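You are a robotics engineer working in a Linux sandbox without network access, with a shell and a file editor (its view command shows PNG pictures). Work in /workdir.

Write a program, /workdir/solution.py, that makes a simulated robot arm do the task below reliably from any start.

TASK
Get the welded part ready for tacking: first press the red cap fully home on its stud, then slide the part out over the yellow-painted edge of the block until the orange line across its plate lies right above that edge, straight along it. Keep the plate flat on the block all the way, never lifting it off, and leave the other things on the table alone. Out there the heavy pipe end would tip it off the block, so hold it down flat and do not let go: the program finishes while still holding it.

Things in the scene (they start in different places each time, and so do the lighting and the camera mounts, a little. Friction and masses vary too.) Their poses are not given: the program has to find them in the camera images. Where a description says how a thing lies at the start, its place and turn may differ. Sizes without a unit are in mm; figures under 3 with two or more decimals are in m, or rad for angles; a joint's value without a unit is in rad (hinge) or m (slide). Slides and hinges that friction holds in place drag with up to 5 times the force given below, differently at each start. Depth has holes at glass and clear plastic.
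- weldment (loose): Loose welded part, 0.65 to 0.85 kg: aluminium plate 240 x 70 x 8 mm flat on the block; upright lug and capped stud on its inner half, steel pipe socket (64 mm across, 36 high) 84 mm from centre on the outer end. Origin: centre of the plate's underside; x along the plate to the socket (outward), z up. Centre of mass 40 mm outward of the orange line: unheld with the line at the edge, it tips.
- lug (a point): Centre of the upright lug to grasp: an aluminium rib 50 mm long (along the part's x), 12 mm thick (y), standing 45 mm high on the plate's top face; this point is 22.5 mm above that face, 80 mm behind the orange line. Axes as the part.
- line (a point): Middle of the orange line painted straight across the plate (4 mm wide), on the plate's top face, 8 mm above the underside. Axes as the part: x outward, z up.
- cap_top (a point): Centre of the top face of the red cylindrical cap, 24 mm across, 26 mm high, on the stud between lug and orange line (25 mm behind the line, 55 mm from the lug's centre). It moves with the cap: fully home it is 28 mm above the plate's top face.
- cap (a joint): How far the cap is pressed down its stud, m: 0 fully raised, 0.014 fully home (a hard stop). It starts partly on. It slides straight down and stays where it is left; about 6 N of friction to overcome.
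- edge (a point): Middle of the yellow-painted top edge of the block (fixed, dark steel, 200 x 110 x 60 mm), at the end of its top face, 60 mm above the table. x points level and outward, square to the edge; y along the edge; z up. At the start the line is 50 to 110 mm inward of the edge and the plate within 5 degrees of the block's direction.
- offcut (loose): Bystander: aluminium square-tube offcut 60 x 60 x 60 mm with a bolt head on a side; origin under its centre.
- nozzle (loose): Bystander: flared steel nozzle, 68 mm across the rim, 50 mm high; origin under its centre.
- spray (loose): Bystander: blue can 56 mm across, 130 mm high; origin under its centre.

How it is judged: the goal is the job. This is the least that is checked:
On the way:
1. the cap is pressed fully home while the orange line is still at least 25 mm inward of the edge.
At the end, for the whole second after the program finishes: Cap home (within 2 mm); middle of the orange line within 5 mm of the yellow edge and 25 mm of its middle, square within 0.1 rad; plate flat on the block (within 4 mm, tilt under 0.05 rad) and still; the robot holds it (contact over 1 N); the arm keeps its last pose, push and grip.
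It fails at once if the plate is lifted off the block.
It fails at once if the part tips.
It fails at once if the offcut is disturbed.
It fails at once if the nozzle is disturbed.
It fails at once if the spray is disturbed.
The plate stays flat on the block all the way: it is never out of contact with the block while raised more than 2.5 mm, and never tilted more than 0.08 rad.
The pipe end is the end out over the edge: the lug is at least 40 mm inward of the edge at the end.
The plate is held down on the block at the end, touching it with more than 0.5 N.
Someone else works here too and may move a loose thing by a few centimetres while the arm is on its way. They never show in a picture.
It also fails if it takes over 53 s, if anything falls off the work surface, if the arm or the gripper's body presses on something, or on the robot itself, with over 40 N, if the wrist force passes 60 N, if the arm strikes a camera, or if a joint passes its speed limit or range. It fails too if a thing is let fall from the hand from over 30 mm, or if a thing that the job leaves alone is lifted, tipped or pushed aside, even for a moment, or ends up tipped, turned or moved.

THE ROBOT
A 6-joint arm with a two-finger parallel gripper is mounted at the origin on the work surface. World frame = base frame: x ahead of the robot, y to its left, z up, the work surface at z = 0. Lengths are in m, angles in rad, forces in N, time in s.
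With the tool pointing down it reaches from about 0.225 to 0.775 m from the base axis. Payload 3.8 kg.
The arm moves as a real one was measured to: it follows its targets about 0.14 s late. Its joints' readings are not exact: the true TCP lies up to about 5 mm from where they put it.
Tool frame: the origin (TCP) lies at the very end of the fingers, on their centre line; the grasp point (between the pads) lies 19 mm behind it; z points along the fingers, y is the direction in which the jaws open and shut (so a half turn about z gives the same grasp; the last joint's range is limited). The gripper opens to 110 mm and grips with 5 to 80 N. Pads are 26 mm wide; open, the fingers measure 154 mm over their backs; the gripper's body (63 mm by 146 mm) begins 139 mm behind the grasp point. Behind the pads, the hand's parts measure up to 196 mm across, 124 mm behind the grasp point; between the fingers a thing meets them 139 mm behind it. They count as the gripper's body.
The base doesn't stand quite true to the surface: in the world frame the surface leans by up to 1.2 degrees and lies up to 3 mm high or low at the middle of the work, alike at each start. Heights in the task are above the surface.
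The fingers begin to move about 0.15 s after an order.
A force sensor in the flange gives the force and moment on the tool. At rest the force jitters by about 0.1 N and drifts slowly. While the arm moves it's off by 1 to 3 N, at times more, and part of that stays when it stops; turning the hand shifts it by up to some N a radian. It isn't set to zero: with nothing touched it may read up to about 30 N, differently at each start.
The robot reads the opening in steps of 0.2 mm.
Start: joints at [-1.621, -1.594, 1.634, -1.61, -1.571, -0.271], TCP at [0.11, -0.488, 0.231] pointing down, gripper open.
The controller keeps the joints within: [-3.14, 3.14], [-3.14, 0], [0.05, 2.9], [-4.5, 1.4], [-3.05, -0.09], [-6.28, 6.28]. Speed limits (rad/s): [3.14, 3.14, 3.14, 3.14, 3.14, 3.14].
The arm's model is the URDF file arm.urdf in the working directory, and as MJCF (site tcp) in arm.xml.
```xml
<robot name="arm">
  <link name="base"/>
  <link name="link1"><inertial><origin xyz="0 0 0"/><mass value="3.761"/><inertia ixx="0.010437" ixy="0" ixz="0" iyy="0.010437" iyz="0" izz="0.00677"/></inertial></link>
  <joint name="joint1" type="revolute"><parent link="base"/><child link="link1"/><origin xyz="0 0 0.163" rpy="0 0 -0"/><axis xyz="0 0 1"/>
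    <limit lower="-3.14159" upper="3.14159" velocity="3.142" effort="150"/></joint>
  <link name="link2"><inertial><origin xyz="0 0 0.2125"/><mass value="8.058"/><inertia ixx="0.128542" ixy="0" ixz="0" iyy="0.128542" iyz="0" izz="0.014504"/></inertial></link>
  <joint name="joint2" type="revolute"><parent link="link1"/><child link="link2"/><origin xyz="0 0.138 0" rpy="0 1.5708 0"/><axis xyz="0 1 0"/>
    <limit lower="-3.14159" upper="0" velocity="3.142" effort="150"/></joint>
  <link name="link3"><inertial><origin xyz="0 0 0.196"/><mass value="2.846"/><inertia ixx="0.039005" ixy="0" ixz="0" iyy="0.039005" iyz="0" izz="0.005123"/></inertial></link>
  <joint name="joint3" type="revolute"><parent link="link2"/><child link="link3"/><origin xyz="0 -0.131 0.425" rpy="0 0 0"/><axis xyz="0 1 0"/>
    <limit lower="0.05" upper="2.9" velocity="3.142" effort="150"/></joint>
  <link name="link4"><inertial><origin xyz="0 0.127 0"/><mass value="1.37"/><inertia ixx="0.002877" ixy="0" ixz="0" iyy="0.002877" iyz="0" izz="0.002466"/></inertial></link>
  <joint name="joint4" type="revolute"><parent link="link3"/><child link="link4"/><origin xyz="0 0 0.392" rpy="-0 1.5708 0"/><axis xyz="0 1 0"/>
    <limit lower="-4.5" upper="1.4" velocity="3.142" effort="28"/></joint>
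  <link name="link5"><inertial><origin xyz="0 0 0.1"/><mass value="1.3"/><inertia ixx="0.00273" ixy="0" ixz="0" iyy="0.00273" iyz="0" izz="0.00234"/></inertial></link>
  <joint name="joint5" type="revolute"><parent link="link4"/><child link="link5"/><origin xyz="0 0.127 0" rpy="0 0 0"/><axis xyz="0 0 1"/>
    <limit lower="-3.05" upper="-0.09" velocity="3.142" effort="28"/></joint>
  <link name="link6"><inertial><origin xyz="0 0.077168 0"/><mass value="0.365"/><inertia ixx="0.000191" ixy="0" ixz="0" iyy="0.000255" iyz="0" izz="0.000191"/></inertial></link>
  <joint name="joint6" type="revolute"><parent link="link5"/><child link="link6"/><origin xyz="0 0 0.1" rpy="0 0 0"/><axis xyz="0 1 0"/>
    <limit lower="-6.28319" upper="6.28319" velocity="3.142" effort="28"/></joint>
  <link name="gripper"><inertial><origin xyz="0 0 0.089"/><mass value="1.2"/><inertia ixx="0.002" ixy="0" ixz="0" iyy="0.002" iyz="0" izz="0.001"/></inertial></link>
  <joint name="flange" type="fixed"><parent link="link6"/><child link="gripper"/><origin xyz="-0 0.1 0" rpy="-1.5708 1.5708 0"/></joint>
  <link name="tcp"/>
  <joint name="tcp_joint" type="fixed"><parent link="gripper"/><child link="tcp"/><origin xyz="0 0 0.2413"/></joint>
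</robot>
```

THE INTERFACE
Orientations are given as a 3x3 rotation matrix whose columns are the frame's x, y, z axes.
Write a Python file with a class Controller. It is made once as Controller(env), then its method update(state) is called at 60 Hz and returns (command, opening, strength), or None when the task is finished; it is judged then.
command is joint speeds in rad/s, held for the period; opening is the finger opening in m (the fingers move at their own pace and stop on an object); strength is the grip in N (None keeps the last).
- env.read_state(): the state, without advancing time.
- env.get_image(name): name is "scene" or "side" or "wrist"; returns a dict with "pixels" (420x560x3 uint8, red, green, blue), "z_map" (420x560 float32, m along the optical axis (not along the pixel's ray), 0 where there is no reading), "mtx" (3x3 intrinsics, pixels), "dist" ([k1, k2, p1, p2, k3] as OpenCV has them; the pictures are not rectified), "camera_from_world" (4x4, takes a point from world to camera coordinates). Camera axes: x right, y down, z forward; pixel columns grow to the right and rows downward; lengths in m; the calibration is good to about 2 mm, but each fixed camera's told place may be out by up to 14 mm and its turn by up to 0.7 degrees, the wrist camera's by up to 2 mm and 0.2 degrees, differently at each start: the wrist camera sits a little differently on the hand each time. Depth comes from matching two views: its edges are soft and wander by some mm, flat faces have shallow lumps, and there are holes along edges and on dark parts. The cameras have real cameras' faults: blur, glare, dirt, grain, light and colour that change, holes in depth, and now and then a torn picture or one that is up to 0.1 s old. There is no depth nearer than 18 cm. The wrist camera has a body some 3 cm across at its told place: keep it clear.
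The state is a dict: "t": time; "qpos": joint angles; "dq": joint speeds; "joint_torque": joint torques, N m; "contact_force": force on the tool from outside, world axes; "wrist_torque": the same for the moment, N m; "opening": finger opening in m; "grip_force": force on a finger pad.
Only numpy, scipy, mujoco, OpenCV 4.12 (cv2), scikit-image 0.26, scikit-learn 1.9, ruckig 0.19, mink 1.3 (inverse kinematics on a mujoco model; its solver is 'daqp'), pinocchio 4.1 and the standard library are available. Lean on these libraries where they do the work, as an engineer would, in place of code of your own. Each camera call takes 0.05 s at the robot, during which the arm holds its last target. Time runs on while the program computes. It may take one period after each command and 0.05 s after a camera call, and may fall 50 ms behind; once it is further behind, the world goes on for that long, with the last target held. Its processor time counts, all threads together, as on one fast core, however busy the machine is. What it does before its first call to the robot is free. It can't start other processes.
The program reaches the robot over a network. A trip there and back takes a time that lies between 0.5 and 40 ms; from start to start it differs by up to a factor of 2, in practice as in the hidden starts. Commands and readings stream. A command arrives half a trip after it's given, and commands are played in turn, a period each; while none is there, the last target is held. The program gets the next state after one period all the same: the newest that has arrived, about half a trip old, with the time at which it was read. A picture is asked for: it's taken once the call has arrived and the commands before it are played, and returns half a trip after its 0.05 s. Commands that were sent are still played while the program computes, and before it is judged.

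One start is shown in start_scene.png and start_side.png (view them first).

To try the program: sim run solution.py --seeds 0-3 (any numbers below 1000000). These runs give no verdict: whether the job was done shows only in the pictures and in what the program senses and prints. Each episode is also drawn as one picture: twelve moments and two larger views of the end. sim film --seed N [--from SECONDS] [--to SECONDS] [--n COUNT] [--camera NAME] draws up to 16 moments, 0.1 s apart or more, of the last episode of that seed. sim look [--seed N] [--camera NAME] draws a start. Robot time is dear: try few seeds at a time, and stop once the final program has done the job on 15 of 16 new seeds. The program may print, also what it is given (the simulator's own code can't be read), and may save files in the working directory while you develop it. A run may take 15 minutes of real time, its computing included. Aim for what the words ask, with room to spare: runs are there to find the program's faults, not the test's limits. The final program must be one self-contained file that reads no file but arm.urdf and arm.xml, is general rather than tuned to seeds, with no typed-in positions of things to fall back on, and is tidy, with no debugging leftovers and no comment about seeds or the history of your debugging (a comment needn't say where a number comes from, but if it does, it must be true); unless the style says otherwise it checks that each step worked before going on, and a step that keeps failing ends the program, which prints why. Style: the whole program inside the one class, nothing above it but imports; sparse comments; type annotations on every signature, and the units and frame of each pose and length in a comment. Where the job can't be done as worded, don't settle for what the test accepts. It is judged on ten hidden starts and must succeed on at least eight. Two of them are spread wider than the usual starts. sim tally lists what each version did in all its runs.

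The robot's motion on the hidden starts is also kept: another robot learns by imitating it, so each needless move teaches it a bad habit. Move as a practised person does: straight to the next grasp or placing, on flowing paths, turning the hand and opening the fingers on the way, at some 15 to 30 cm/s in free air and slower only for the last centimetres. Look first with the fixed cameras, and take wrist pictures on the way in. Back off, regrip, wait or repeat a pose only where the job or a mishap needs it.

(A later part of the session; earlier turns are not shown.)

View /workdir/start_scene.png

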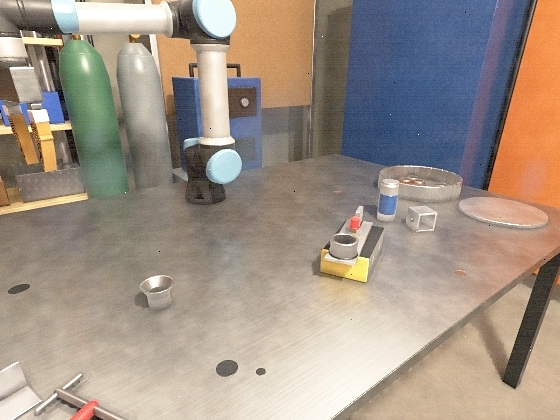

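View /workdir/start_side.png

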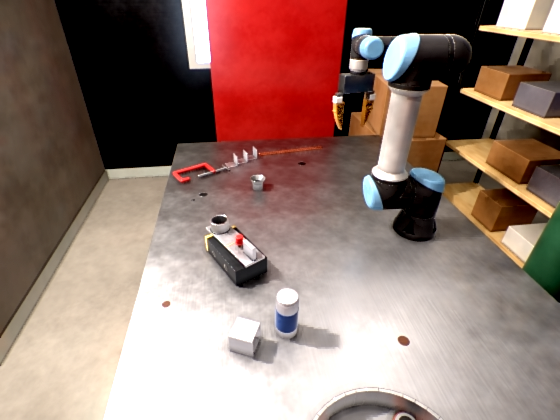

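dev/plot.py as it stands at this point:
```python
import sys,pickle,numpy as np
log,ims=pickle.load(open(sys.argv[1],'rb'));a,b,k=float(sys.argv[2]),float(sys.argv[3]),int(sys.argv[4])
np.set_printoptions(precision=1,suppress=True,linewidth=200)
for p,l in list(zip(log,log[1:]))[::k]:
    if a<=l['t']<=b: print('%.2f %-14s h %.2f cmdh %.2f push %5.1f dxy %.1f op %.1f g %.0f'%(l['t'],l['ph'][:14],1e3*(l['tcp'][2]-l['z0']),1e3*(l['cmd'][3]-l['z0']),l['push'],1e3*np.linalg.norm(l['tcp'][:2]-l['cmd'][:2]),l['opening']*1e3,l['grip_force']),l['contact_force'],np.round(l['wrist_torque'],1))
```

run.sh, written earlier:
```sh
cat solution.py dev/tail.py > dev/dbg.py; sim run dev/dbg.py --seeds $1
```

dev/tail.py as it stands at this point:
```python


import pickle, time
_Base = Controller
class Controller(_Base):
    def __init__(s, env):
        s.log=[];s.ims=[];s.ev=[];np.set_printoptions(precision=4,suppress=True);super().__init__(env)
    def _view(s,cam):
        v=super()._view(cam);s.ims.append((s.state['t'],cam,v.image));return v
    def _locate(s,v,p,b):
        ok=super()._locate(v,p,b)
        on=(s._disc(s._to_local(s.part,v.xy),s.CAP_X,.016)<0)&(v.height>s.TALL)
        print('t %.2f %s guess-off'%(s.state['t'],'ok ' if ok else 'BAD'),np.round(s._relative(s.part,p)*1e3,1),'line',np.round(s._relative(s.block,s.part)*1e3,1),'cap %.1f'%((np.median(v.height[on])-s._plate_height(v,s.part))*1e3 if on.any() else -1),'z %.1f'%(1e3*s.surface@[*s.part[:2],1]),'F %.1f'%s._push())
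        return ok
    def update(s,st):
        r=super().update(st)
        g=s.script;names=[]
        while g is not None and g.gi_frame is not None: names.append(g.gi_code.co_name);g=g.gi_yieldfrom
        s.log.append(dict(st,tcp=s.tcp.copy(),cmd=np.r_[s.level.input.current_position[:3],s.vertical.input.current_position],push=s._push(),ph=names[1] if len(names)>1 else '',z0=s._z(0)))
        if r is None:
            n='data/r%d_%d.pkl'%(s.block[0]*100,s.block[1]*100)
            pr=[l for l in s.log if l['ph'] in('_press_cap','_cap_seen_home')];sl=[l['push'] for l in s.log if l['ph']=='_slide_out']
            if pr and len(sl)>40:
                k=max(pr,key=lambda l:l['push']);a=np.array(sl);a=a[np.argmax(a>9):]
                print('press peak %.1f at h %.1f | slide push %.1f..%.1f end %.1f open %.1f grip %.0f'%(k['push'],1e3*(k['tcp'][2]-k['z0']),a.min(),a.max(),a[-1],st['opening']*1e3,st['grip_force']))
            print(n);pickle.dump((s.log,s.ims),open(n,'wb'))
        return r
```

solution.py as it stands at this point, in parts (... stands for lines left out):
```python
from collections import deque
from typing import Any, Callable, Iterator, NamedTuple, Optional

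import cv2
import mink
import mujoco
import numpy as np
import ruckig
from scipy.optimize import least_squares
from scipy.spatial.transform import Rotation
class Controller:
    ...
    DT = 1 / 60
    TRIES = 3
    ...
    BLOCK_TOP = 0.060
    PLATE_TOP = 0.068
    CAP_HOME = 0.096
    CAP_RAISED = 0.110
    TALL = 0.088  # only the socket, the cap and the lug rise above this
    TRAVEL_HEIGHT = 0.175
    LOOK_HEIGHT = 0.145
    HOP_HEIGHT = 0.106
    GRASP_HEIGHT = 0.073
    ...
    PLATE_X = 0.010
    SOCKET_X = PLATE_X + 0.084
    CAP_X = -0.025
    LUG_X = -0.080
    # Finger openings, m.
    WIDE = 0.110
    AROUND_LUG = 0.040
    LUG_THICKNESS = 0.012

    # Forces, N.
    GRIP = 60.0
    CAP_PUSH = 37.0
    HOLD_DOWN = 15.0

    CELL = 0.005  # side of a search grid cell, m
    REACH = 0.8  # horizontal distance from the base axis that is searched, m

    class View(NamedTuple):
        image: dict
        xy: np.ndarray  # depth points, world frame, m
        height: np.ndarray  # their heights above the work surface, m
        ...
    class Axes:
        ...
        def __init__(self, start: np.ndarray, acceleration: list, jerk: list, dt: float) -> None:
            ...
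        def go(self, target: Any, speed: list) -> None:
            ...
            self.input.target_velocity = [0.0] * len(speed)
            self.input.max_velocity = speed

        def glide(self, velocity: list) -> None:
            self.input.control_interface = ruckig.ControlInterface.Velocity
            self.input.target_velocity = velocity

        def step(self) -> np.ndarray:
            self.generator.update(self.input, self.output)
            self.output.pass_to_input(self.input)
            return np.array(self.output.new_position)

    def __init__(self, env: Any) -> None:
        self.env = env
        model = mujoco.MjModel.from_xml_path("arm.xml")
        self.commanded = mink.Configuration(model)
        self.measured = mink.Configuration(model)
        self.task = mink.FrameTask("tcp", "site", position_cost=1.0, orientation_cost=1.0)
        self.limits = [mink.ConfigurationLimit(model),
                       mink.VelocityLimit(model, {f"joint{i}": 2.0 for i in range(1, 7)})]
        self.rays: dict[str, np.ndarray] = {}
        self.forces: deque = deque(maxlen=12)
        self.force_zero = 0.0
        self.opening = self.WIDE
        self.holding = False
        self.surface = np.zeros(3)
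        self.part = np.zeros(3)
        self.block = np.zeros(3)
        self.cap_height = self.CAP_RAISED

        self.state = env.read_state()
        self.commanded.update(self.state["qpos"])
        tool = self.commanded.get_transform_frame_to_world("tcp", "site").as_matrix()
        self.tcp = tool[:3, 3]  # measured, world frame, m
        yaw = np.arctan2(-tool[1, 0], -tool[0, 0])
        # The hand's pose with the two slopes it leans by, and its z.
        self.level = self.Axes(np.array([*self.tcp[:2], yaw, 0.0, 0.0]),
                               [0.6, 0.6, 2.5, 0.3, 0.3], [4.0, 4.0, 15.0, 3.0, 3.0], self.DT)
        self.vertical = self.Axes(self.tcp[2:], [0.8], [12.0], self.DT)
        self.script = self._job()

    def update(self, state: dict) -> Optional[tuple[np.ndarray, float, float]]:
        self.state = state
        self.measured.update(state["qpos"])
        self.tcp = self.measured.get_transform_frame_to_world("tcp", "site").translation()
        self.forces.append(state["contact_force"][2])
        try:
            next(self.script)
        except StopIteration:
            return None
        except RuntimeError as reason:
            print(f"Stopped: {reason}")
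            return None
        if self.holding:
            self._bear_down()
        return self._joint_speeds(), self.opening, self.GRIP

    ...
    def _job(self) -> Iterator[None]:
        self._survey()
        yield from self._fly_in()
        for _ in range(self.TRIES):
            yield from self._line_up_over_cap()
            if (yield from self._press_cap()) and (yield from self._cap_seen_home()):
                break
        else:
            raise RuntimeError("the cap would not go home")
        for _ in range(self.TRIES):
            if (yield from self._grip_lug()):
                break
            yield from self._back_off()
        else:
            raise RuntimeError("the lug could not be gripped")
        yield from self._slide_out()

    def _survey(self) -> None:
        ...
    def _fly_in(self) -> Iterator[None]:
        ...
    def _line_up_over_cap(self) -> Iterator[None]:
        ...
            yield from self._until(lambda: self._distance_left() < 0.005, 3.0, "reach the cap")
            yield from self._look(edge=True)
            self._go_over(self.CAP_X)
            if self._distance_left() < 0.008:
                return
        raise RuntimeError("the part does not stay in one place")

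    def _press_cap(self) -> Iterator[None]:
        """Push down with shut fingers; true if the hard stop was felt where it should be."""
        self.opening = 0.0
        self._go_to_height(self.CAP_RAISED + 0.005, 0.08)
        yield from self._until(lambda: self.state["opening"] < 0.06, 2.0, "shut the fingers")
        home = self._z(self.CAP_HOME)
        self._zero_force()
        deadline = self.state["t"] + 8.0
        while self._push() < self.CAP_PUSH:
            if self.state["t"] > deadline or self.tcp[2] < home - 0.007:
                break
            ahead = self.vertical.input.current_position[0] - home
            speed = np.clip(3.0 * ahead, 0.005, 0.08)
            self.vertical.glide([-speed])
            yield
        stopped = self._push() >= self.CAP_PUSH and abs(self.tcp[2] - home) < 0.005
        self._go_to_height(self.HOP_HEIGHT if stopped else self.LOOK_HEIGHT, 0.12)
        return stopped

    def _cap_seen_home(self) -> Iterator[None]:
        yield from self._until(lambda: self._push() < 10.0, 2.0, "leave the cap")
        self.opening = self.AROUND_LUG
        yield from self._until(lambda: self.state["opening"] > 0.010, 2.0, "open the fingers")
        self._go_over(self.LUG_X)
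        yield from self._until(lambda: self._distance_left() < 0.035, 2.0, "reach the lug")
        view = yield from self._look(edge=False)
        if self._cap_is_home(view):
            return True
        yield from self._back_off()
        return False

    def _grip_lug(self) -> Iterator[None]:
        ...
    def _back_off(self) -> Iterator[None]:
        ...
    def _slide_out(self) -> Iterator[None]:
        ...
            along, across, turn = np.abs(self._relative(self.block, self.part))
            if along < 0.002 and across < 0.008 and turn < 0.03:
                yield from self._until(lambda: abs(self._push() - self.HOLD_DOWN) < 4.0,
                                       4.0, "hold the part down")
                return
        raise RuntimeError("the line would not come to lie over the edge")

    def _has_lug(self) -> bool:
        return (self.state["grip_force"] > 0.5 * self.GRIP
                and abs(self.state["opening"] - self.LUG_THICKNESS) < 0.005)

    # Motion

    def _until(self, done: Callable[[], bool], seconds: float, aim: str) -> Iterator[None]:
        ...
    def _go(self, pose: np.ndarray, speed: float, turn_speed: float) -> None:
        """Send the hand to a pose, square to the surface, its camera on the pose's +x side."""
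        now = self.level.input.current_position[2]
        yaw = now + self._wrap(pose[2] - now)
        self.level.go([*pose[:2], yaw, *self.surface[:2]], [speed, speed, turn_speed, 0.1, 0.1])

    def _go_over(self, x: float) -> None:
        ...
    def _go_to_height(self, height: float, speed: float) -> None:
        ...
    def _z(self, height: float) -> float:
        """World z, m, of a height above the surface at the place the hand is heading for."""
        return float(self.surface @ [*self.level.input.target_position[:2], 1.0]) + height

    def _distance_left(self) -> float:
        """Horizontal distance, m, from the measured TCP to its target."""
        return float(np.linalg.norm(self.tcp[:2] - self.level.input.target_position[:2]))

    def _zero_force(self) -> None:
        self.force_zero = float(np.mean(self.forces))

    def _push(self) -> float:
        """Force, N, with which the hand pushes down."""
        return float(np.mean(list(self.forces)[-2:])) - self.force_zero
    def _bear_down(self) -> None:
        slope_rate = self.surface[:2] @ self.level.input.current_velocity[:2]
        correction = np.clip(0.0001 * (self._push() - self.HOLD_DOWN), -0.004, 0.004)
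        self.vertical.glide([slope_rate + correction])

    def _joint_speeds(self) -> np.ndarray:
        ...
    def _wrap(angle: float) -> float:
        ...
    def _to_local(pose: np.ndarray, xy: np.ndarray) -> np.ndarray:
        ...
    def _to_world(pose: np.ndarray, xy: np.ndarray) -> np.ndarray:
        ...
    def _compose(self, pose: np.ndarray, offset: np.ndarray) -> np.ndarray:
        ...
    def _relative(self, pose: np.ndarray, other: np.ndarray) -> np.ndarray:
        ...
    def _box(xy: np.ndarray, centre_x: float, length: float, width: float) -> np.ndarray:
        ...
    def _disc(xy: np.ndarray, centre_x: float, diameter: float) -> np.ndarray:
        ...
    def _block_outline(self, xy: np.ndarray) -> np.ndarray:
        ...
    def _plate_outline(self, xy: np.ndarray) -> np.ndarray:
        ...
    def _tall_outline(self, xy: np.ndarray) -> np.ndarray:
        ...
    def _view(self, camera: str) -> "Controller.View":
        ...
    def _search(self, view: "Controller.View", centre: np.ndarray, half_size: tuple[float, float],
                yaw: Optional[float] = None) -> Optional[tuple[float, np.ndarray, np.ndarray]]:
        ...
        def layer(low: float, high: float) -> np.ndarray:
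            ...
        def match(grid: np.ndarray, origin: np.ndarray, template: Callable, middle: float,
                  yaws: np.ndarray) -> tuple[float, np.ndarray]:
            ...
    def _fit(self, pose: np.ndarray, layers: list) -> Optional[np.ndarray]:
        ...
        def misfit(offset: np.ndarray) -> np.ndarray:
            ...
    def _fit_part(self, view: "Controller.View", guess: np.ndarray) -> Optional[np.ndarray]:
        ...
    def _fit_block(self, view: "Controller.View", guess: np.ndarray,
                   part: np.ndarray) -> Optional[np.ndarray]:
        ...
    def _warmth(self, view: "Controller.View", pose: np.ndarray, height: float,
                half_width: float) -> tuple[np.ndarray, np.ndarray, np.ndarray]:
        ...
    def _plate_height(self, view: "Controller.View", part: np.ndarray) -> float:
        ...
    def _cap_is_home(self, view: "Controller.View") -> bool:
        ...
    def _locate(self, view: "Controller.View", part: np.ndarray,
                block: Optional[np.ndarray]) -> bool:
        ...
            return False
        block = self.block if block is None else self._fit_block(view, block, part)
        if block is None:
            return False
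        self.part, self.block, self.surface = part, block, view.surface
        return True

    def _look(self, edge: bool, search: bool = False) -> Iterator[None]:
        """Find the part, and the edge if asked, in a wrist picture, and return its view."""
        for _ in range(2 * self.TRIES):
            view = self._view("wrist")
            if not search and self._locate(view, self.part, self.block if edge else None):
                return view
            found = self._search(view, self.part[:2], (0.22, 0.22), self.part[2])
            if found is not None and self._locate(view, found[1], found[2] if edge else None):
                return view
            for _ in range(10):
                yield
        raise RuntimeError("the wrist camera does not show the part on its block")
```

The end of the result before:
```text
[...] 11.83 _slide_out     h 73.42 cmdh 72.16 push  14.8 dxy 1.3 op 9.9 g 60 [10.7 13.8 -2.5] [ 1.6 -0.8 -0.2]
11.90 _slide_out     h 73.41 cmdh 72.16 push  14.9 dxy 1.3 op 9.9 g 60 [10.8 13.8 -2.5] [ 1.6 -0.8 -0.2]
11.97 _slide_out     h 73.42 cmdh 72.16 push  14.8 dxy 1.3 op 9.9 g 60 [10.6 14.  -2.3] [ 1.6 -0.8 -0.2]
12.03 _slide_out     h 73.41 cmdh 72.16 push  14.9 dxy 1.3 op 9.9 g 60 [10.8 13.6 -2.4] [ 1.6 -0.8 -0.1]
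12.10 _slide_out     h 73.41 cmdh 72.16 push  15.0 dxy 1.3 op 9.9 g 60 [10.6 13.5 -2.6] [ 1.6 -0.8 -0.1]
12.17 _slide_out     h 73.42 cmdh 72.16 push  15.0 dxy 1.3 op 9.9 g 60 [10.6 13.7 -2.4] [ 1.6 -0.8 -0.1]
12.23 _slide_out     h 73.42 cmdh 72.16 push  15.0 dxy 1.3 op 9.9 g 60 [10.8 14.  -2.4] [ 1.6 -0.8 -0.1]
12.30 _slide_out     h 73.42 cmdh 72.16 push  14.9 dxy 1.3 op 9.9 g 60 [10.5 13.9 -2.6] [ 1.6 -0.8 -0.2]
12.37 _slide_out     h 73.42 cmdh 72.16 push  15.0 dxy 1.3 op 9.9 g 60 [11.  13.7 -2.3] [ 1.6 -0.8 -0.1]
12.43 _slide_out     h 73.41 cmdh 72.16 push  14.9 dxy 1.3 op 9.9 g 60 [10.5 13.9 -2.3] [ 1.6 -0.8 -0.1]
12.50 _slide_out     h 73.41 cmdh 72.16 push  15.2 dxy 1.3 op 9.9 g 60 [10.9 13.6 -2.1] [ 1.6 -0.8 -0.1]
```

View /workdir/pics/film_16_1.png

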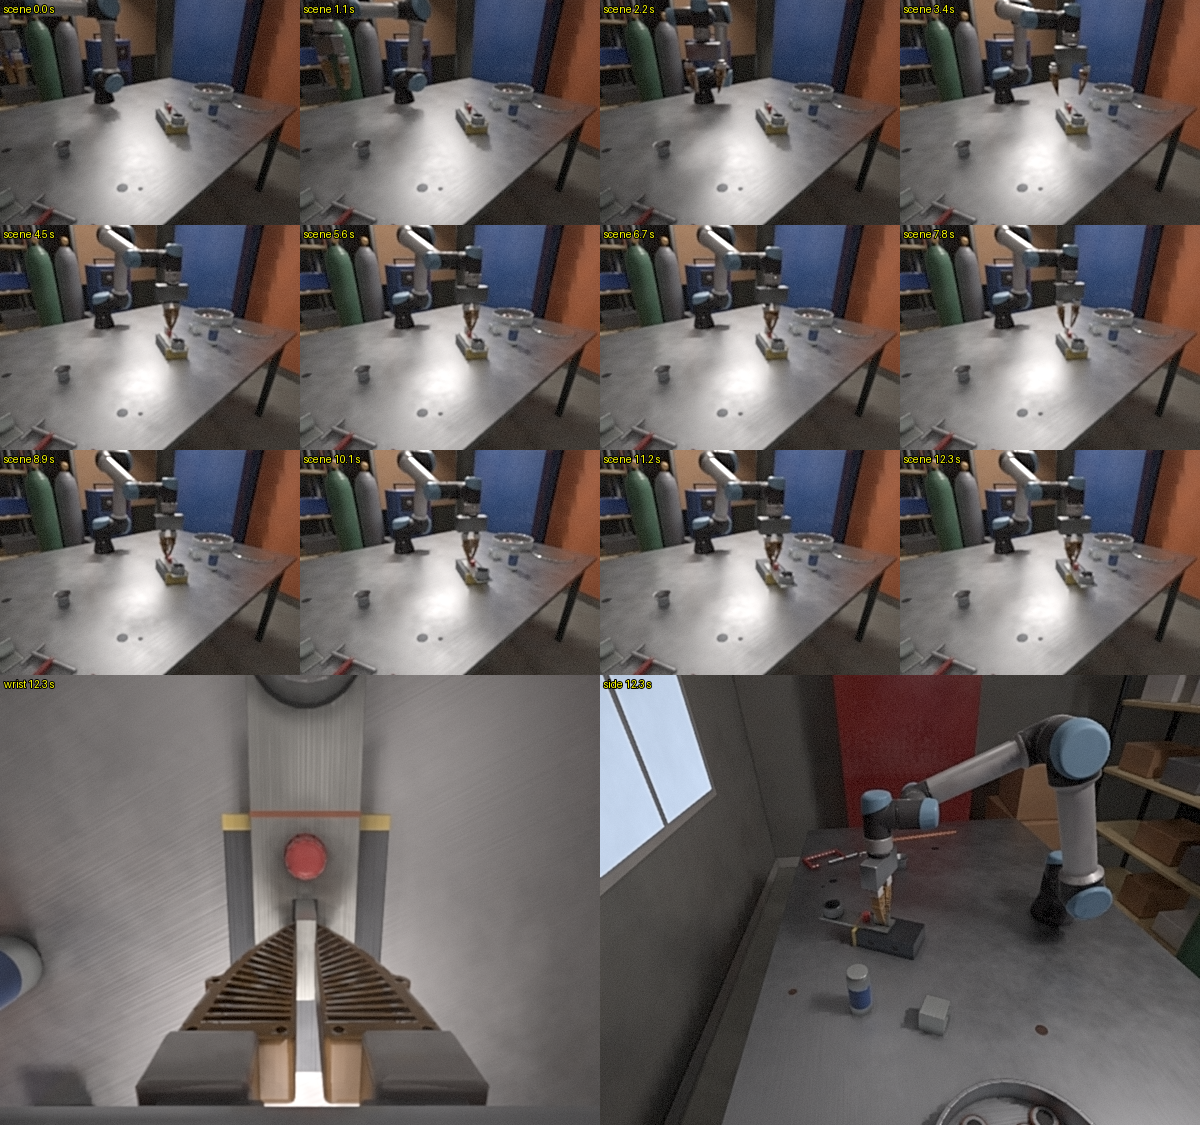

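```bash
cd /workdir; python - <<'E'
s=open('solution.py').read()
def rep(a,b):
    global s
    assert s.count(a)==1,a
    s=s.replace(a,b)
def block(a,b,new):
    global s
    i=s.index(a);j=s.index(b,i);s=s[:i]+new+s[j:]
rep("    CAP_PUSH = 37.0\n","    CAP_PUSHES = (35.0, 40.0, 44.0)  # one per try, all above the cap's worst friction\n")
rep("        self.cap_height = self.CAP_RAISED\n","")
rep("""        for _ in range(self.TRIES):
            yield from self._line_up_over_cap()
            if (yield from self._press_cap()) and (yield from self._cap_seen_home()):
                break
""","""        for force in self.CAP_PUSHES:
            yield from self._line_up_over_cap()
            if (yield from self._press_cap(force)) and (yield from self._leave_cap()):
                break
            yield from self._back_off(self.WIDE)
""")
rep("""                break
            yield from self._back_off()
""","""                break
            yield from self._back_off(self.AROUND_LUG)
""")
block("    def _press_cap","    def _has_lug",'''    def _press_cap(self, force: float) -> Generator[None, None, bool]:
        """Push down with shut fingers; true if the hard stop is felt where it should be."""
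        self.opening = 0.0
        self._go_to_height(self.CAP_RAISED + 0.005, 0.08)
        yield from self._until(lambda: self.state["opening"] < 0.06, 2.0, "shut the fingers")
        self._zero_force()
        home = self._z(self.CAP_HOME)
        deadline = self.state["t"] + 8.0
        while self._push() < force:
            if self.state["t"] > deadline or self.tcp[2] < home - 0.011:
                return False
            gap = self.vertical.position[0] - self._z(self.CAP_RAISED)
            pressing = min(0.0005 * (force + 6.0 - self._push()), 0.015)
            self.vertical.glide([-np.clip(pressing + 5.0 * gap, pressing, 0.08)])
            yield
        return self.tcp[2] < home + 0.004

    def _leave_cap(self) -> Generator[None, None, bool]:
        """Hop off the cap toward the lug; true if the cap is then seen to be home."""
        self._go_to_height(self.HOP_HEIGHT, 0.12)
        yield from self._until(lambda: self.vertical.position[0] > self.tcp[2] + 0.002,
                               2.0, "leave the cap")
        self.opening = self.AROUND_LUG
        yield from self._until(lambda: self.state["opening"] > 0.002, 2.0, "open the fingers")
        self._go_over(self.LUG_X)
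        yield from self._until(lambda: self._distance_left() < 0.04, 2.0, "reach the lug")
        return self._cap_is_home((yield from self._look(edge=False)))

    def _grip_lug(self) -> Generator[None, None, bool]:
        self._go_over(self.LUG_X)
        yield from self._until(lambda: self._distance_left() < 0.04, 3.0, "reach the lug")
        self._zero_force()
        self._go_to_height(self.GRASP_HEIGHT, 0.10)
        low = self._z(self.GRASP_HEIGHT) + 0.007
        yield from self._until(
            lambda: self._push() > 10.0 or (self.tcp[2] < low and self._distance_left() < 0.003),
            3.0, "come down around the lug")
        if self._push() > 10.0:
            return False
        self.opening = 0.0
        deadline = self.state["t"] + 1.5
        while not self._has_lug() and self.state["t"] < deadline:
            if self.state["opening"] > self.AROUND_LUG - 0.005:
                self._zero_force()
            yield
        return self._has_lug()

    def _back_off(self, opening: float) -> Iterator[None]:
        """Rise straight up, ending with the fingers at the given opening (m), and look again."""
        self._go(self.level.position[:3], 0.1, 0.5)
        self._go_to_height(self.LOOK_HEIGHT, 0.12)
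        yield from self._until(lambda: self._push() < 10.0, 2.0, "take its weight off the part")
        self.opening = self.AROUND_LUG
        clear = self._z(self.LOOK_HEIGHT) - 0.005
        yield from self._until(lambda: self.tcp[2] > clear, 3.0, "rise clear of the part")
        self.opening = opening
        yield from self._look(edge=False)

    def _slide_out(self) -> Iterator[None]:
        self.holding = True
        yield from self._until(lambda: self.state["grip_force"] > 0.9 * self.GRIP, 2.0, "grip")
        if not self._cap_is_home((yield from self._look(edge=False))):
            raise RuntimeError("the cap is no longer home")
        yield from self._until(lambda: self._push() > 0.5 * self.HOLD_DOWN, 4.0, "bear down")
        aim = np.array([self.ARM_GIVE, 0.0, 0.0])
        for _ in range(self.TRIES + 1):
            hand = self._relative(self.part, self.level.position[:3])
            self._go(self._compose(self._compose(self.block, aim), hand), 0.07, 0.2)
            yield from self._until(lambda: self._at_rest() or not self._has_lug(),
                                   6.0, "slide the part")
            if not self._has_lug():
                raise RuntimeError("the lug slipped from the fingers")
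            self.part = self.block
            view = yield from self._look(edge=True)
            along, across, turn = np.abs(self._relative(self.block, self.part))
            if along < 0.0025 and across < 0.010 and turn < 0.04:
                break
            aim = np.zeros(3)
        else:
            raise RuntimeError("the line would not come to lie over the edge")
        if abs(self._plate_height(view, self.part) - self.PLATE_TOP) > 0.003:
            raise RuntimeError("the plate does not lie flat on the block")
        yield from self._until(lambda: abs(self._push() - self.HOLD_DOWN) < 4.0,
                               4.0, "hold the part down")

''')
rep("from typing import Any, Callable, Iterator,","from typing import Any, Callable, Generator, Iterator,")
rep("""    CELL = 0.005""","""    ARM_GIVE = 0.0007  # how far the plate's friction holds the hand behind its target, m
    CELL = 0.005""")
rep("""        def step(self) -> np.ndarray:
            self.generator.update(self.input, self.output)
            self.output.pass_to_input(self.input)
            return np.array(self.output.new_position)
""","""        @property
        def position(self) -> np.ndarray:
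            return np.array(self.input.current_position)

        def step(self) -> np.ndarray:
            self.generator.update(self.input, self.output)
            self.output.pass_to_input(self.input)
            return self.position
""")
rep("now = self.level.input.current_position[2]","now = self.level.position[2]")
rep("0.0001 * (self._push()","0.0002 * (self._push()")
rep("""    def _zero_force(self)""","""    def _at_rest(self) -> bool:
        \"\"\"True once the hand has been sent all the way and has stopped following.\"\"\"
        sent = np.allclose(self.level.position, self.level.input.target_position, atol=1e-5)
        return sent and np.linalg.norm(self.tcp[:2] - self.trail[0]) < 0.0005

    def _zero_force(self)""")
rep("""        self.force_zero = 0.0
""","""        self.trail: deque = deque(maxlen=8)  # recent measured TCP (x, y), world frame, m
        self.force_zero = 0.0
""")
rep("""        self.forces.append(""","""        self.trail.append(self.tcp[:2].copy())
        self.forces.append(""")
rep("""search: bool = False) -> Iterator[None]:""","""search: bool = False) -> Generator[None, None, "Controller.View"]:""")
open('solution.py','w').write(s)
E
sed -i "s/_cap_seen_home/_leave_cap/; s/np.argmax(a>9)/np.argmax(a>7.5)/" dev/tail.py; sh dev/run.sh 0,2,3,4,5,6 2>&1 | grep -v drawn
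```

```text
seed 0: ran (10.29 s, 0.23 s of it while the program computed)
  peaks (forces smoothed over 0.04 s; joint_speed as a share of its limit): {'wrist_N': 42.64, 'joint_speed': 0.32}
  printed:
    t 2.73 ok  guess-off [ -0.2   2.1 -46. ] line [-62.4   6.5  31.7] cap 39.2 z 4.5 F -18.9
    t 3.30 ok  guess-off [1.  0.7 2.5] line [-62.1   6.7  40.4] cap 39.4 z 3.8 F -18.3
    t 6.37 ok  guess-off [ 0.4 -0.7  0.6] line [-62.6   7.3  39.8] cap 27.9 z 3.5 F -0.3
    t 7.27 ok  guess-off [-0.   0.2  0.2] line [-62.5   7.1  39.6] cap 27.8 z 3.2 F 0.4
    t 8.92 ok  guess-off [ 0.2 -0.5 -1. ] line [ -0.1  -0.2 -14. ] cap 28.0 z 3.7 F 16.2
    press peak 42.5 at h 91.5 | slide push 7.9..17.5 end 16.1 open 9.9 grip 60
    data/r45_-2.pkl
seed 2: ran (10.72 s, 0.24 s of it while the program computed)
  peaks (forces smoothed over 0.04 s; joint_speed as a share of its limit): {'wrist_N': 42.32, 'joint_speed': 0.33}
  printed:
    t 2.86 ok  guess-off [ -2.1  -0.  -20.4] line [-73.3   4.7 -73.2] cap 40.3 z 5.4 F -16.0
    t 3.31 ok  guess-off [ 1.7  0.7 -0.1] line [-73.6   4.7 -65.2] cap 40.3 z 4.9 F -14.8
    t 6.53 ok  guess-off [ 0.3 -0.8  3.9] line [-73.9   5.5 -69.2] cap 27.8 z 4.3 F -1.0
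    t 7.43 ok  guess-off [0.3 0.1 0.2] line [-74.2   5.4 -69.3] cap 27.8 z 3.9 F -0.0
    t 9.34 ok  guess-off [ 0.2 -0.8 -1. ] line [-1.1  0.6 -3.4] cap 27.7 z 4.7 F 16.1
    press peak 41.7 at h 90.2 | slide push 7.6..17.4 end 16.1 open 9.9 grip 60
    data/r51_-3.pkl
seed 3: ran (11.18 s, 0.23 s of it while the program computed)
  peaks (forces smoothed over 0.04 s; joint_speed as a share of its limit): {'wrist_N': 42.52, 'joint_speed': 0.25}
  printed:
    t 2.97 ok  guess-off [-1.9 -1.  12.2] line [-104.1   -0.4  -49.1] cap -1.0 z 4.1 F -0.7
    t 3.65 ok  guess-off [0.9 0.2 1.5] line [-104.3    0.1  -49.7] cap 38.2 z 3.4 F -0.2
    t 6.73 ok  guess-off [-0.2 -0.9  8.5] line [-104.     1.   -58.2] cap 27.8 z 3.3 F -1.1
    t 7.62 ok  guess-off [ 0.   0.2 -4.2] line [-104.1    0.8  -54. ] cap 28.0 z 3.0 F 1.4
    t 9.81 ok  guess-off [-0.7 -0.6 -2. ] line [-0.2  0.2 -6.2] cap 28.0 z 4.1 F 15.2
    press peak 41.9 at h 91.3 | slide push 7.5..16.2 end 15.4 open 9.9 grip 60
    data/r57_-2.pkl
seed 4: ran (11.06 s, 0.23 s of it while the program computed)
  peaks (forces smoothed over 0.04 s; joint_speed as a share of its limit): {'wrist_N': 39.68, 'joint_speed': 0.31}
  printed:
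    t 3.23 ok  guess-off [ -1.6   0.4 -24.2] line [-75.   -1.  -50.2] cap 37.9 z 0.2 F -3.7
    t 3.78 ok  guess-off [ 0.5  0.7 -1.4] line [-73.4  -1.  -48. ] cap 37.8 z -0.4 F -3.5
    t 6.83 ok  guess-off [ 0.5 -0.7  1.4] line [-73.9  -0.3 -49.4] cap 27.8 z -0.6 F -1.2
    t 7.72 ok  guess-off [-0.2  0.3 -2.6] line [-73.7  -0.6 -46.9] cap 28.0 z -0.9 F 0.8
    t 9.68 ok  guess-off [ 0.3 -0.8 -5. ] line [-1.5  0.4 -3.5] cap 28.0 z -0.1 F 16.3
    press peak 38.9 at h 94.2 | slide push 7.6..16.9 end 16.4 open 9.9 grip 60
    data/r58_6.pkl
seed 5: ran (11.9 s, 0.21 s of it while the program computed)
  peaks (forces smoothed over 0.04 s; joint_speed as a share of its limit): {'wrist_N': 41.51, 'joint_speed': 0.28}
  printed:
    t 3.50 ok  guess-off [ 1.3 -3.6  5.3] line [-106.5   -0.8  -73.3] cap 41.6 z 0.6 F -2.6
    t 4.08 ok  guess-off [ 1.   0.8 -3.6] line [-106.8   -0.9  -67.3] cap 41.7 z 0.2 F -2.0
    t 7.16 ok  guess-off [ 0.5 -0.6  5.4] line [-107.3   -0.3  -72.7] cap 27.8 z -0.2 F -1.5
    t 8.06 ok  guess-off [0.  0.5 2.3] line [-107.3   -0.7  -75. ] cap 28.0 z -0.4 F 0.3
    t 10.53 ok  guess-off [-0.1 -0.7 -1.9] line [-0.9  0.2  0.8] cap 27.9 z 0.8 F 16.2
    press peak 40.4 at h 92.8 | slide push 7.7..17.3 end 16.2 open 9.9 grip 60
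    data/r53_9.pkl
seed 6: ran (10.51 s, 0.23 s of it while the program computed)
  peaks (forces smoothed over 0.04 s; joint_speed as a share of its limit): {'wrist_N': 42.9, 'joint_speed': 0.26}
  printed:
    t 2.93 ok  guess-off [  2.5   1.3 -15.9] line [-51.3   2.5 -24.9] cap 38.6 z 3.6 F 0.4
    t 3.63 ok  guess-off [0.5 0.6 2.5] line [-51.1   2.8 -25.2] cap 38.6 z 3.0 F 1.5
    t 6.68 ok  guess-off [-0.1 -1.   0.6] line [-51.    3.8 -25.8] cap 27.8 z 3.0 F -0.6
    t 7.57 ok  guess-off [-0.1  0.5 -0.4] line [-51.    3.3 -25.3] cap 28.0 z 2.7 F 0.5
    t 9.13 ok  guess-off [-0.3 -0.7 -3.8] line [-0.3  0.9 -1.9] cap 28.1 z 3.3 F 14.6
    press peak 42.5 at h 91.8 | slide push 7.8..16.5 end 14.9 open 9.9 grip 60
    data/r49_1.pkl
6 run
```

```bash
cd /workdir; ls pics; python dev/plot.py data/r51_-3.pkl 2.6 10 4 | cut -d'[' -f1
```

```bash
cd /workdir; sim film --seed 2 --from 3 --to 10.7 --n 12 --camera wrist
```

```text
a.png
b.png
d.png
film_14_0.png
film_14_1.png
film_14_2.png
film_14_3.png
film_14_4.png
film_14_5.png
film_16_0.png
film_16_1.png
film_22_0.png
film_22_2.png
film_22_3.png
film_22_4.png
film_22_5.png
film_22_6.png
h.png
scene.png
side.png
2.66 _fly_in        h 175.25 cmdh 175.00 push -15.7 dxy 49.2 op 109.9 g 0 
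2.73 _fly_in        h 175.24 cmdh 175.00 push -16.1 dxy 49.2 op 109.9 g 0 
2.79 _fly_in        h 175.25 cmdh 175.00 push -16.5 dxy 49.2 op 109.9 g 0 
2.86 _line_up_over_ h 170.06 cmdh 169.80 push -16.0 dxy 48.2 op 109.9 g 0 
2.99 _line_up_over_ h 169.91 cmdh 169.21 push -14.7 dxy 31.0 op 109.9 g 0 
3.06 _line_up_over_ h 169.78 cmdh 165.65 push -14.4 dxy 32.3 op 109.9 g 0 
3.12 _line_up_over_ h 169.13 cmdh 158.86 push -14.4 dxy 28.1 op 109.9 g 0 
3.19 _line_up_over_ h 166.38 cmdh 151.40 push -13.8 dxy 21.0 op 109.9 g 0 
3.26 _line_up_over_ h 161.09 cmdh 146.51 push -14.8 dxy 13.1 op 109.9 g 0 
3.40 _press_cap     h 149.67 cmdh 145.47 push -15.0 dxy 2.1 op 109.9 g 0 
3.47 _press_cap     h 147.22 cmdh 145.30 push -15.1 dxy 1.3 op 109.9 g 0 
3.53 _press_cap     h 146.13 cmdh 143.05 push -14.6 dxy 2.9 op 109.9 g 0 
3.60 _press_cap     h 145.36 cmdh 138.11 push -13.7 dxy 2.6 op 100.9 g 0 
3.67 _press_cap     h 143.36 cmdh 132.78 push -13.8 dxy 0.8 op 77.8 g 0 
3.73 _press_cap     h 139.70 cmdh 127.45 push  -0.2 dxy 0.9 op 51.0 g 0 
3.80 _press_cap     h 135.00 cmdh 122.11 push   0.2 dxy 0.9 op 23.1 g 0 
3.87 _press_cap     h 129.90 cmdh 117.28 push   0.3 dxy 0.5 op 5.8 g 0 
3.93 _press_cap     h 124.69 cmdh 113.96 push  -0.4 dxy 0.2 op 1.5 g 0 
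4.00 _press_cap     h 119.90 cmdh 111.77 push  -1.0 dxy 0.1 op 0.4 g 0 
4.07 _press_cap     h 116.08 cmdh 110.30 push  -1.2 dxy 0.1 op 0.4 g 0 
4.13 _press_cap     h 113.33 cmdh 109.24 push  -0.5 dxy 0.0 op 0.4 g 0 
4.20 _press_cap     h 111.39 cmdh 108.24 push  -0.4 dxy 0.0 op 0.4 g 0 
4.27 _press_cap     h 109.97 cmdh 107.24 push  -0.7 dxy 0.0 op 0.4 g 0 
4.33 _press_cap     h 108.82 cmdh 106.24 push  -0.5 dxy 0.0 op 0.4 g 0 
4.40 _press_cap     h 107.76 cmdh 105.24 push  -0.4 dxy 0.0 op 0.4 g 0 
4.47 _press_cap     h 106.74 cmdh 104.24 push  -0.3 dxy 0.0 op 0.4 g 0 
4.53 _press_cap     h 105.73 cmdh 103.24 push  -0.0 dxy 0.0 op 0.4 g 0 
4.60 _press_cap     h 104.88 cmdh 102.24 push   5.4 dxy 0.1 op 0.4 g 3 
4.67 _press_cap     h 104.32 cmdh 101.25 push  11.8 dxy 0.3 op 0.4 g 6 
4.73 _press_cap     h 103.52 cmdh 100.28 push  12.1 dxy 0.3 op 0.4 g 6 
4.80 _press_cap     h 102.57 cmdh 99.30 push  11.4 dxy 0.3 op 0.4 g 6 
4.87 _press_cap     h 101.61 cmdh 98.32 push  11.3 dxy 0.3 op 0.4 g 6 
4.93 _press_cap     h 100.63 cmdh 97.33 push  11.5 dxy 0.3 op 0.4 g 6 
5.00 _press_cap     h 99.64 cmdh 96.34 push  10.7 dxy 0.3 op 0.4 g 6 
5.07 _press_cap     h 98.66 cmdh 95.34 push  11.3 dxy 0.3 op 0.4 g 6 
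5.13 _press_cap     h 97.67 cmdh 94.35 push  11.2 dxy 0.4 op 0.4 g 6 
5.20 _press_cap     h 96.69 cmdh 93.35 push  11.1 dxy 0.4 op 0.4 g 6 
5.27 _press_cap     h 95.68 cmdh 92.37 push  11.5 dxy 0.4 op 0.4 g 6 
5.33 _press_cap     h 94.69 cmdh 91.38 push  11.2 dxy 0.4 op 0.4 g 6 
5.40 _press_cap     h 93.70 cmdh 90.40 push  11.5 dxy 0.4 op 0.4 g 6 
5.47 _press_cap     h 92.72 cmdh 89.42 push  11.6 dxy 0.4 op 0.4 g 6 
5.53 _press_cap     h 91.73 cmdh 88.45 push  12.5 dxy 0.4 op 0.4 g 7 
5.60 _press_cap     h 91.11 cmdh 87.66 push  22.2 dxy 0.6 op 0.4 g 12 
5.67 _press_cap     h 90.72 cmdh 87.14 push  28.8 dxy 0.9 op 0.4 g 15 
5.73 _leave_cap     h 90.42 cmdh 86.86 push  35.6 dxy 1.2 op 0.4 g 18 
5.80 _leave_cap     h 90.24 cmdh 87.78 push  40.2 dxy 1.4 op 0.4 g 20 
5.87 _leave_cap     h 90.22 cmdh 91.98 push  41.2 dxy 1.6 op 0.4 g 21 
5.93 _leave_cap     h 90.82 cmdh 98.44 push  28.4 dxy 1.3 op 0.4 g 13 
6.00 _leave_cap     h 92.70 cmdh 103.82 push   2.5 dxy 0.7 op 0.4 g 1 
6.07 _leave_cap     h 96.37 cmdh 105.89 push  -1.4 dxy 0.0 op 0.4 g 0 
6.13 _leave_cap     h 101.36 cmdh 106.41 push  -1.0 dxy 0.1 op 14.7 g 0 
6.20 _leave_cap     h 104.35 cmdh 106.41 push  -1.1 dxy 1.1 op 33.0 g 0 
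6.27 _leave_cap     h 105.65 cmdh 106.41 push  -1.4 dxy 4.2 op 38.2 g 0 
6.33 _leave_cap     h 106.13 cmdh 106.41 push  -1.7 dxy 9.3 op 39.5 g 0 
6.40 _leave_cap     h 106.32 cmdh 106.41 push  -1.5 dxy 15.0 op 40.0 g 0 
6.47 _leave_cap     h 106.37 cmdh 106.41 push  -0.8 dxy 19.7 op 40.0 g 0 
6.53 _grip_lug      h 107.01 cmdh 106.99 push   0.2 dxy 22.0 op 40.0 g 0 
6.67 _grip_lug      h 107.07 cmdh 105.85 push  -0.6 dxy 15.0 op 40.0 g 0 
6.73 _grip_lug      h 106.85 cmdh 101.44 push  -0.5 dxy 15.0 op 40.0 g 0 
6.80 _grip_lug      h 105.78 cmdh 94.92 push   0.6 dxy 11.7 op 40.0 g 0 
6.87 _grip_lug      h 102.51 cmdh 88.25 push   1.8 dxy 7.3 op 40.0 g 0 
6.93 _grip_lug      h 97.31 cmdh 81.59 push   1.7 dxy 3.6 op 40.0 g 0 
7.00 _grip_lug      h 91.13 cmdh 75.82 push   1.0 dxy 1.5 op 40.0 g 0 
7.07 _grip_lug      h 84.76 cmdh 73.23 push   0.3 dxy 0.6 op 40.0 g 0 
7.13 _grip_lug      h 79.15 cmdh 73.00 push  -0.4 dxy 0.3 op 40.0 g 0 
7.20 _grip_lug      h 75.59 cmdh 73.00 push  -0.1 dxy 0.2 op 40.0 g 0 
7.27 _grip_lug      h 73.93 cmdh 73.00 push   0.1 dxy 0.2 op 40.0 g 0 
7.33 _grip_lug      h 73.33 cmdh 73.00 push  -0.1 dxy 0.1 op 35.2 g 0 
7.40 _grip_lug      h 73.12 cmdh 73.00 push   0.2 dxy 0.0 op 14.3 g 0 
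7.54 _slide_out     h 73.49 cmdh 73.24 push   0.8 dxy 0.1 op 9.9 g 60 
7.61 _slide_out     h 73.47 cmdh 73.05 push   1.6 dxy 0.1 op 9.9 g 60 
7.67 _slide_out     h 73.45 cmdh 72.88 push   3.0 dxy 0.2 op 9.9 g 60 
7.74 _slide_out     h 73.43 cmdh 72.74 push   5.0 dxy 0.2 op 9.9 g 60 
7.81 _slide_out     h 73.41 cmdh 72.62 push   6.9 dxy 0.3 op 9.9 g 60 
7.88 _slide_out     h 72.90 cmdh 72.05 push   8.7 dxy 0.3 op 9.9 g 60 
7.94 _slide_out     h 72.89 cmdh 71.98 push   9.9 dxy 1.3 op 9.9 g 60 
8.01 _slide_out     h 72.88 cmdh 71.93 push  10.1 dxy 4.3 op 9.9 g 60 
8.07 _slide_out     h 72.87 cmdh 71.88 push   9.4 dxy 8.6 op 9.9 g 60 
8.14 _slide_out     h 72.82 cmdh 71.85 push  10.1 dxy 11.4 op 9.9 g 60 
8.21 _slide_out     h 72.84 cmdh 71.81 push   9.6 dxy 12.7 op 9.9 g 60 
8.28 _slide_out     h 72.89 cmdh 71.78 push  10.4 dxy 13.3 op 9.9 g 60 
8.34 _slide_out     h 72.92 cmdh 71.76 push  11.6 dxy 13.5 op 9.9 g 60 
8.41 _slide_out     h 72.97 cmdh 71.75 push  12.2 dxy 13.6 op 9.9 g 60 
8.47 _slide_out     h 73.01 cmdh 71.75 push  13.2 dxy 13.7 op 9.9 g 60 
8.54 _slide_out     h 73.06 cmdh 71.76 push  13.4 dxy 13.8 op 9.9 g 60 
8.61 _slide_out     h 73.11 cmdh 71.77 push  13.6 dxy 13.8 op 9.9 g 60 
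8.68 _slide_out     h 73.16 cmdh 71.80 push  14.8 dxy 13.8 op 9.9 g 60 
8.74 _slide_out     h 73.21 cmdh 71.82 push  14.4 dxy 13.8 op 9.9 g 60 
8.81 _slide_out     h 73.26 cmdh 71.86 push  16.5 dxy 13.8 op 9.9 g 60 
8.88 _slide_out     h 73.32 cmdh 71.91 push  16.1 dxy 13.5 op 9.9 g 60 
8.94 _slide_out     h 73.36 cmdh 71.95 push  16.2 dxy 11.8 op 9.9 g 60 
9.01 _slide_out     h 73.42 cmdh 71.99 push  17.4 dxy 8.2 op 9.9 g 60 
9.07 _slide_out     h 73.49 cmdh 72.02 push  17.2 dxy 4.8 op 9.9 g 60 
9.14 _slide_out     h 73.55 cmdh 72.04 push  16.9 dxy 2.8 op 9.9 g 60 
9.21 _slide_out     h 73.56 cmdh 72.06 push  16.4 dxy 1.9 op 9.9 g 60 
9.28 _slide_out     h 73.57 cmdh 72.08 push  16.1 dxy 1.6 op 9.9 g 60 
9.34                h 73.38 cmdh 71.90 push  16.1 dxy 1.5 op 9.9 g 60
```

```text
picture: /workdir/pics/part_0_2.png
```

View /workdir/pics/part_0_2.png

View /workdir/pics/film_22_5.png

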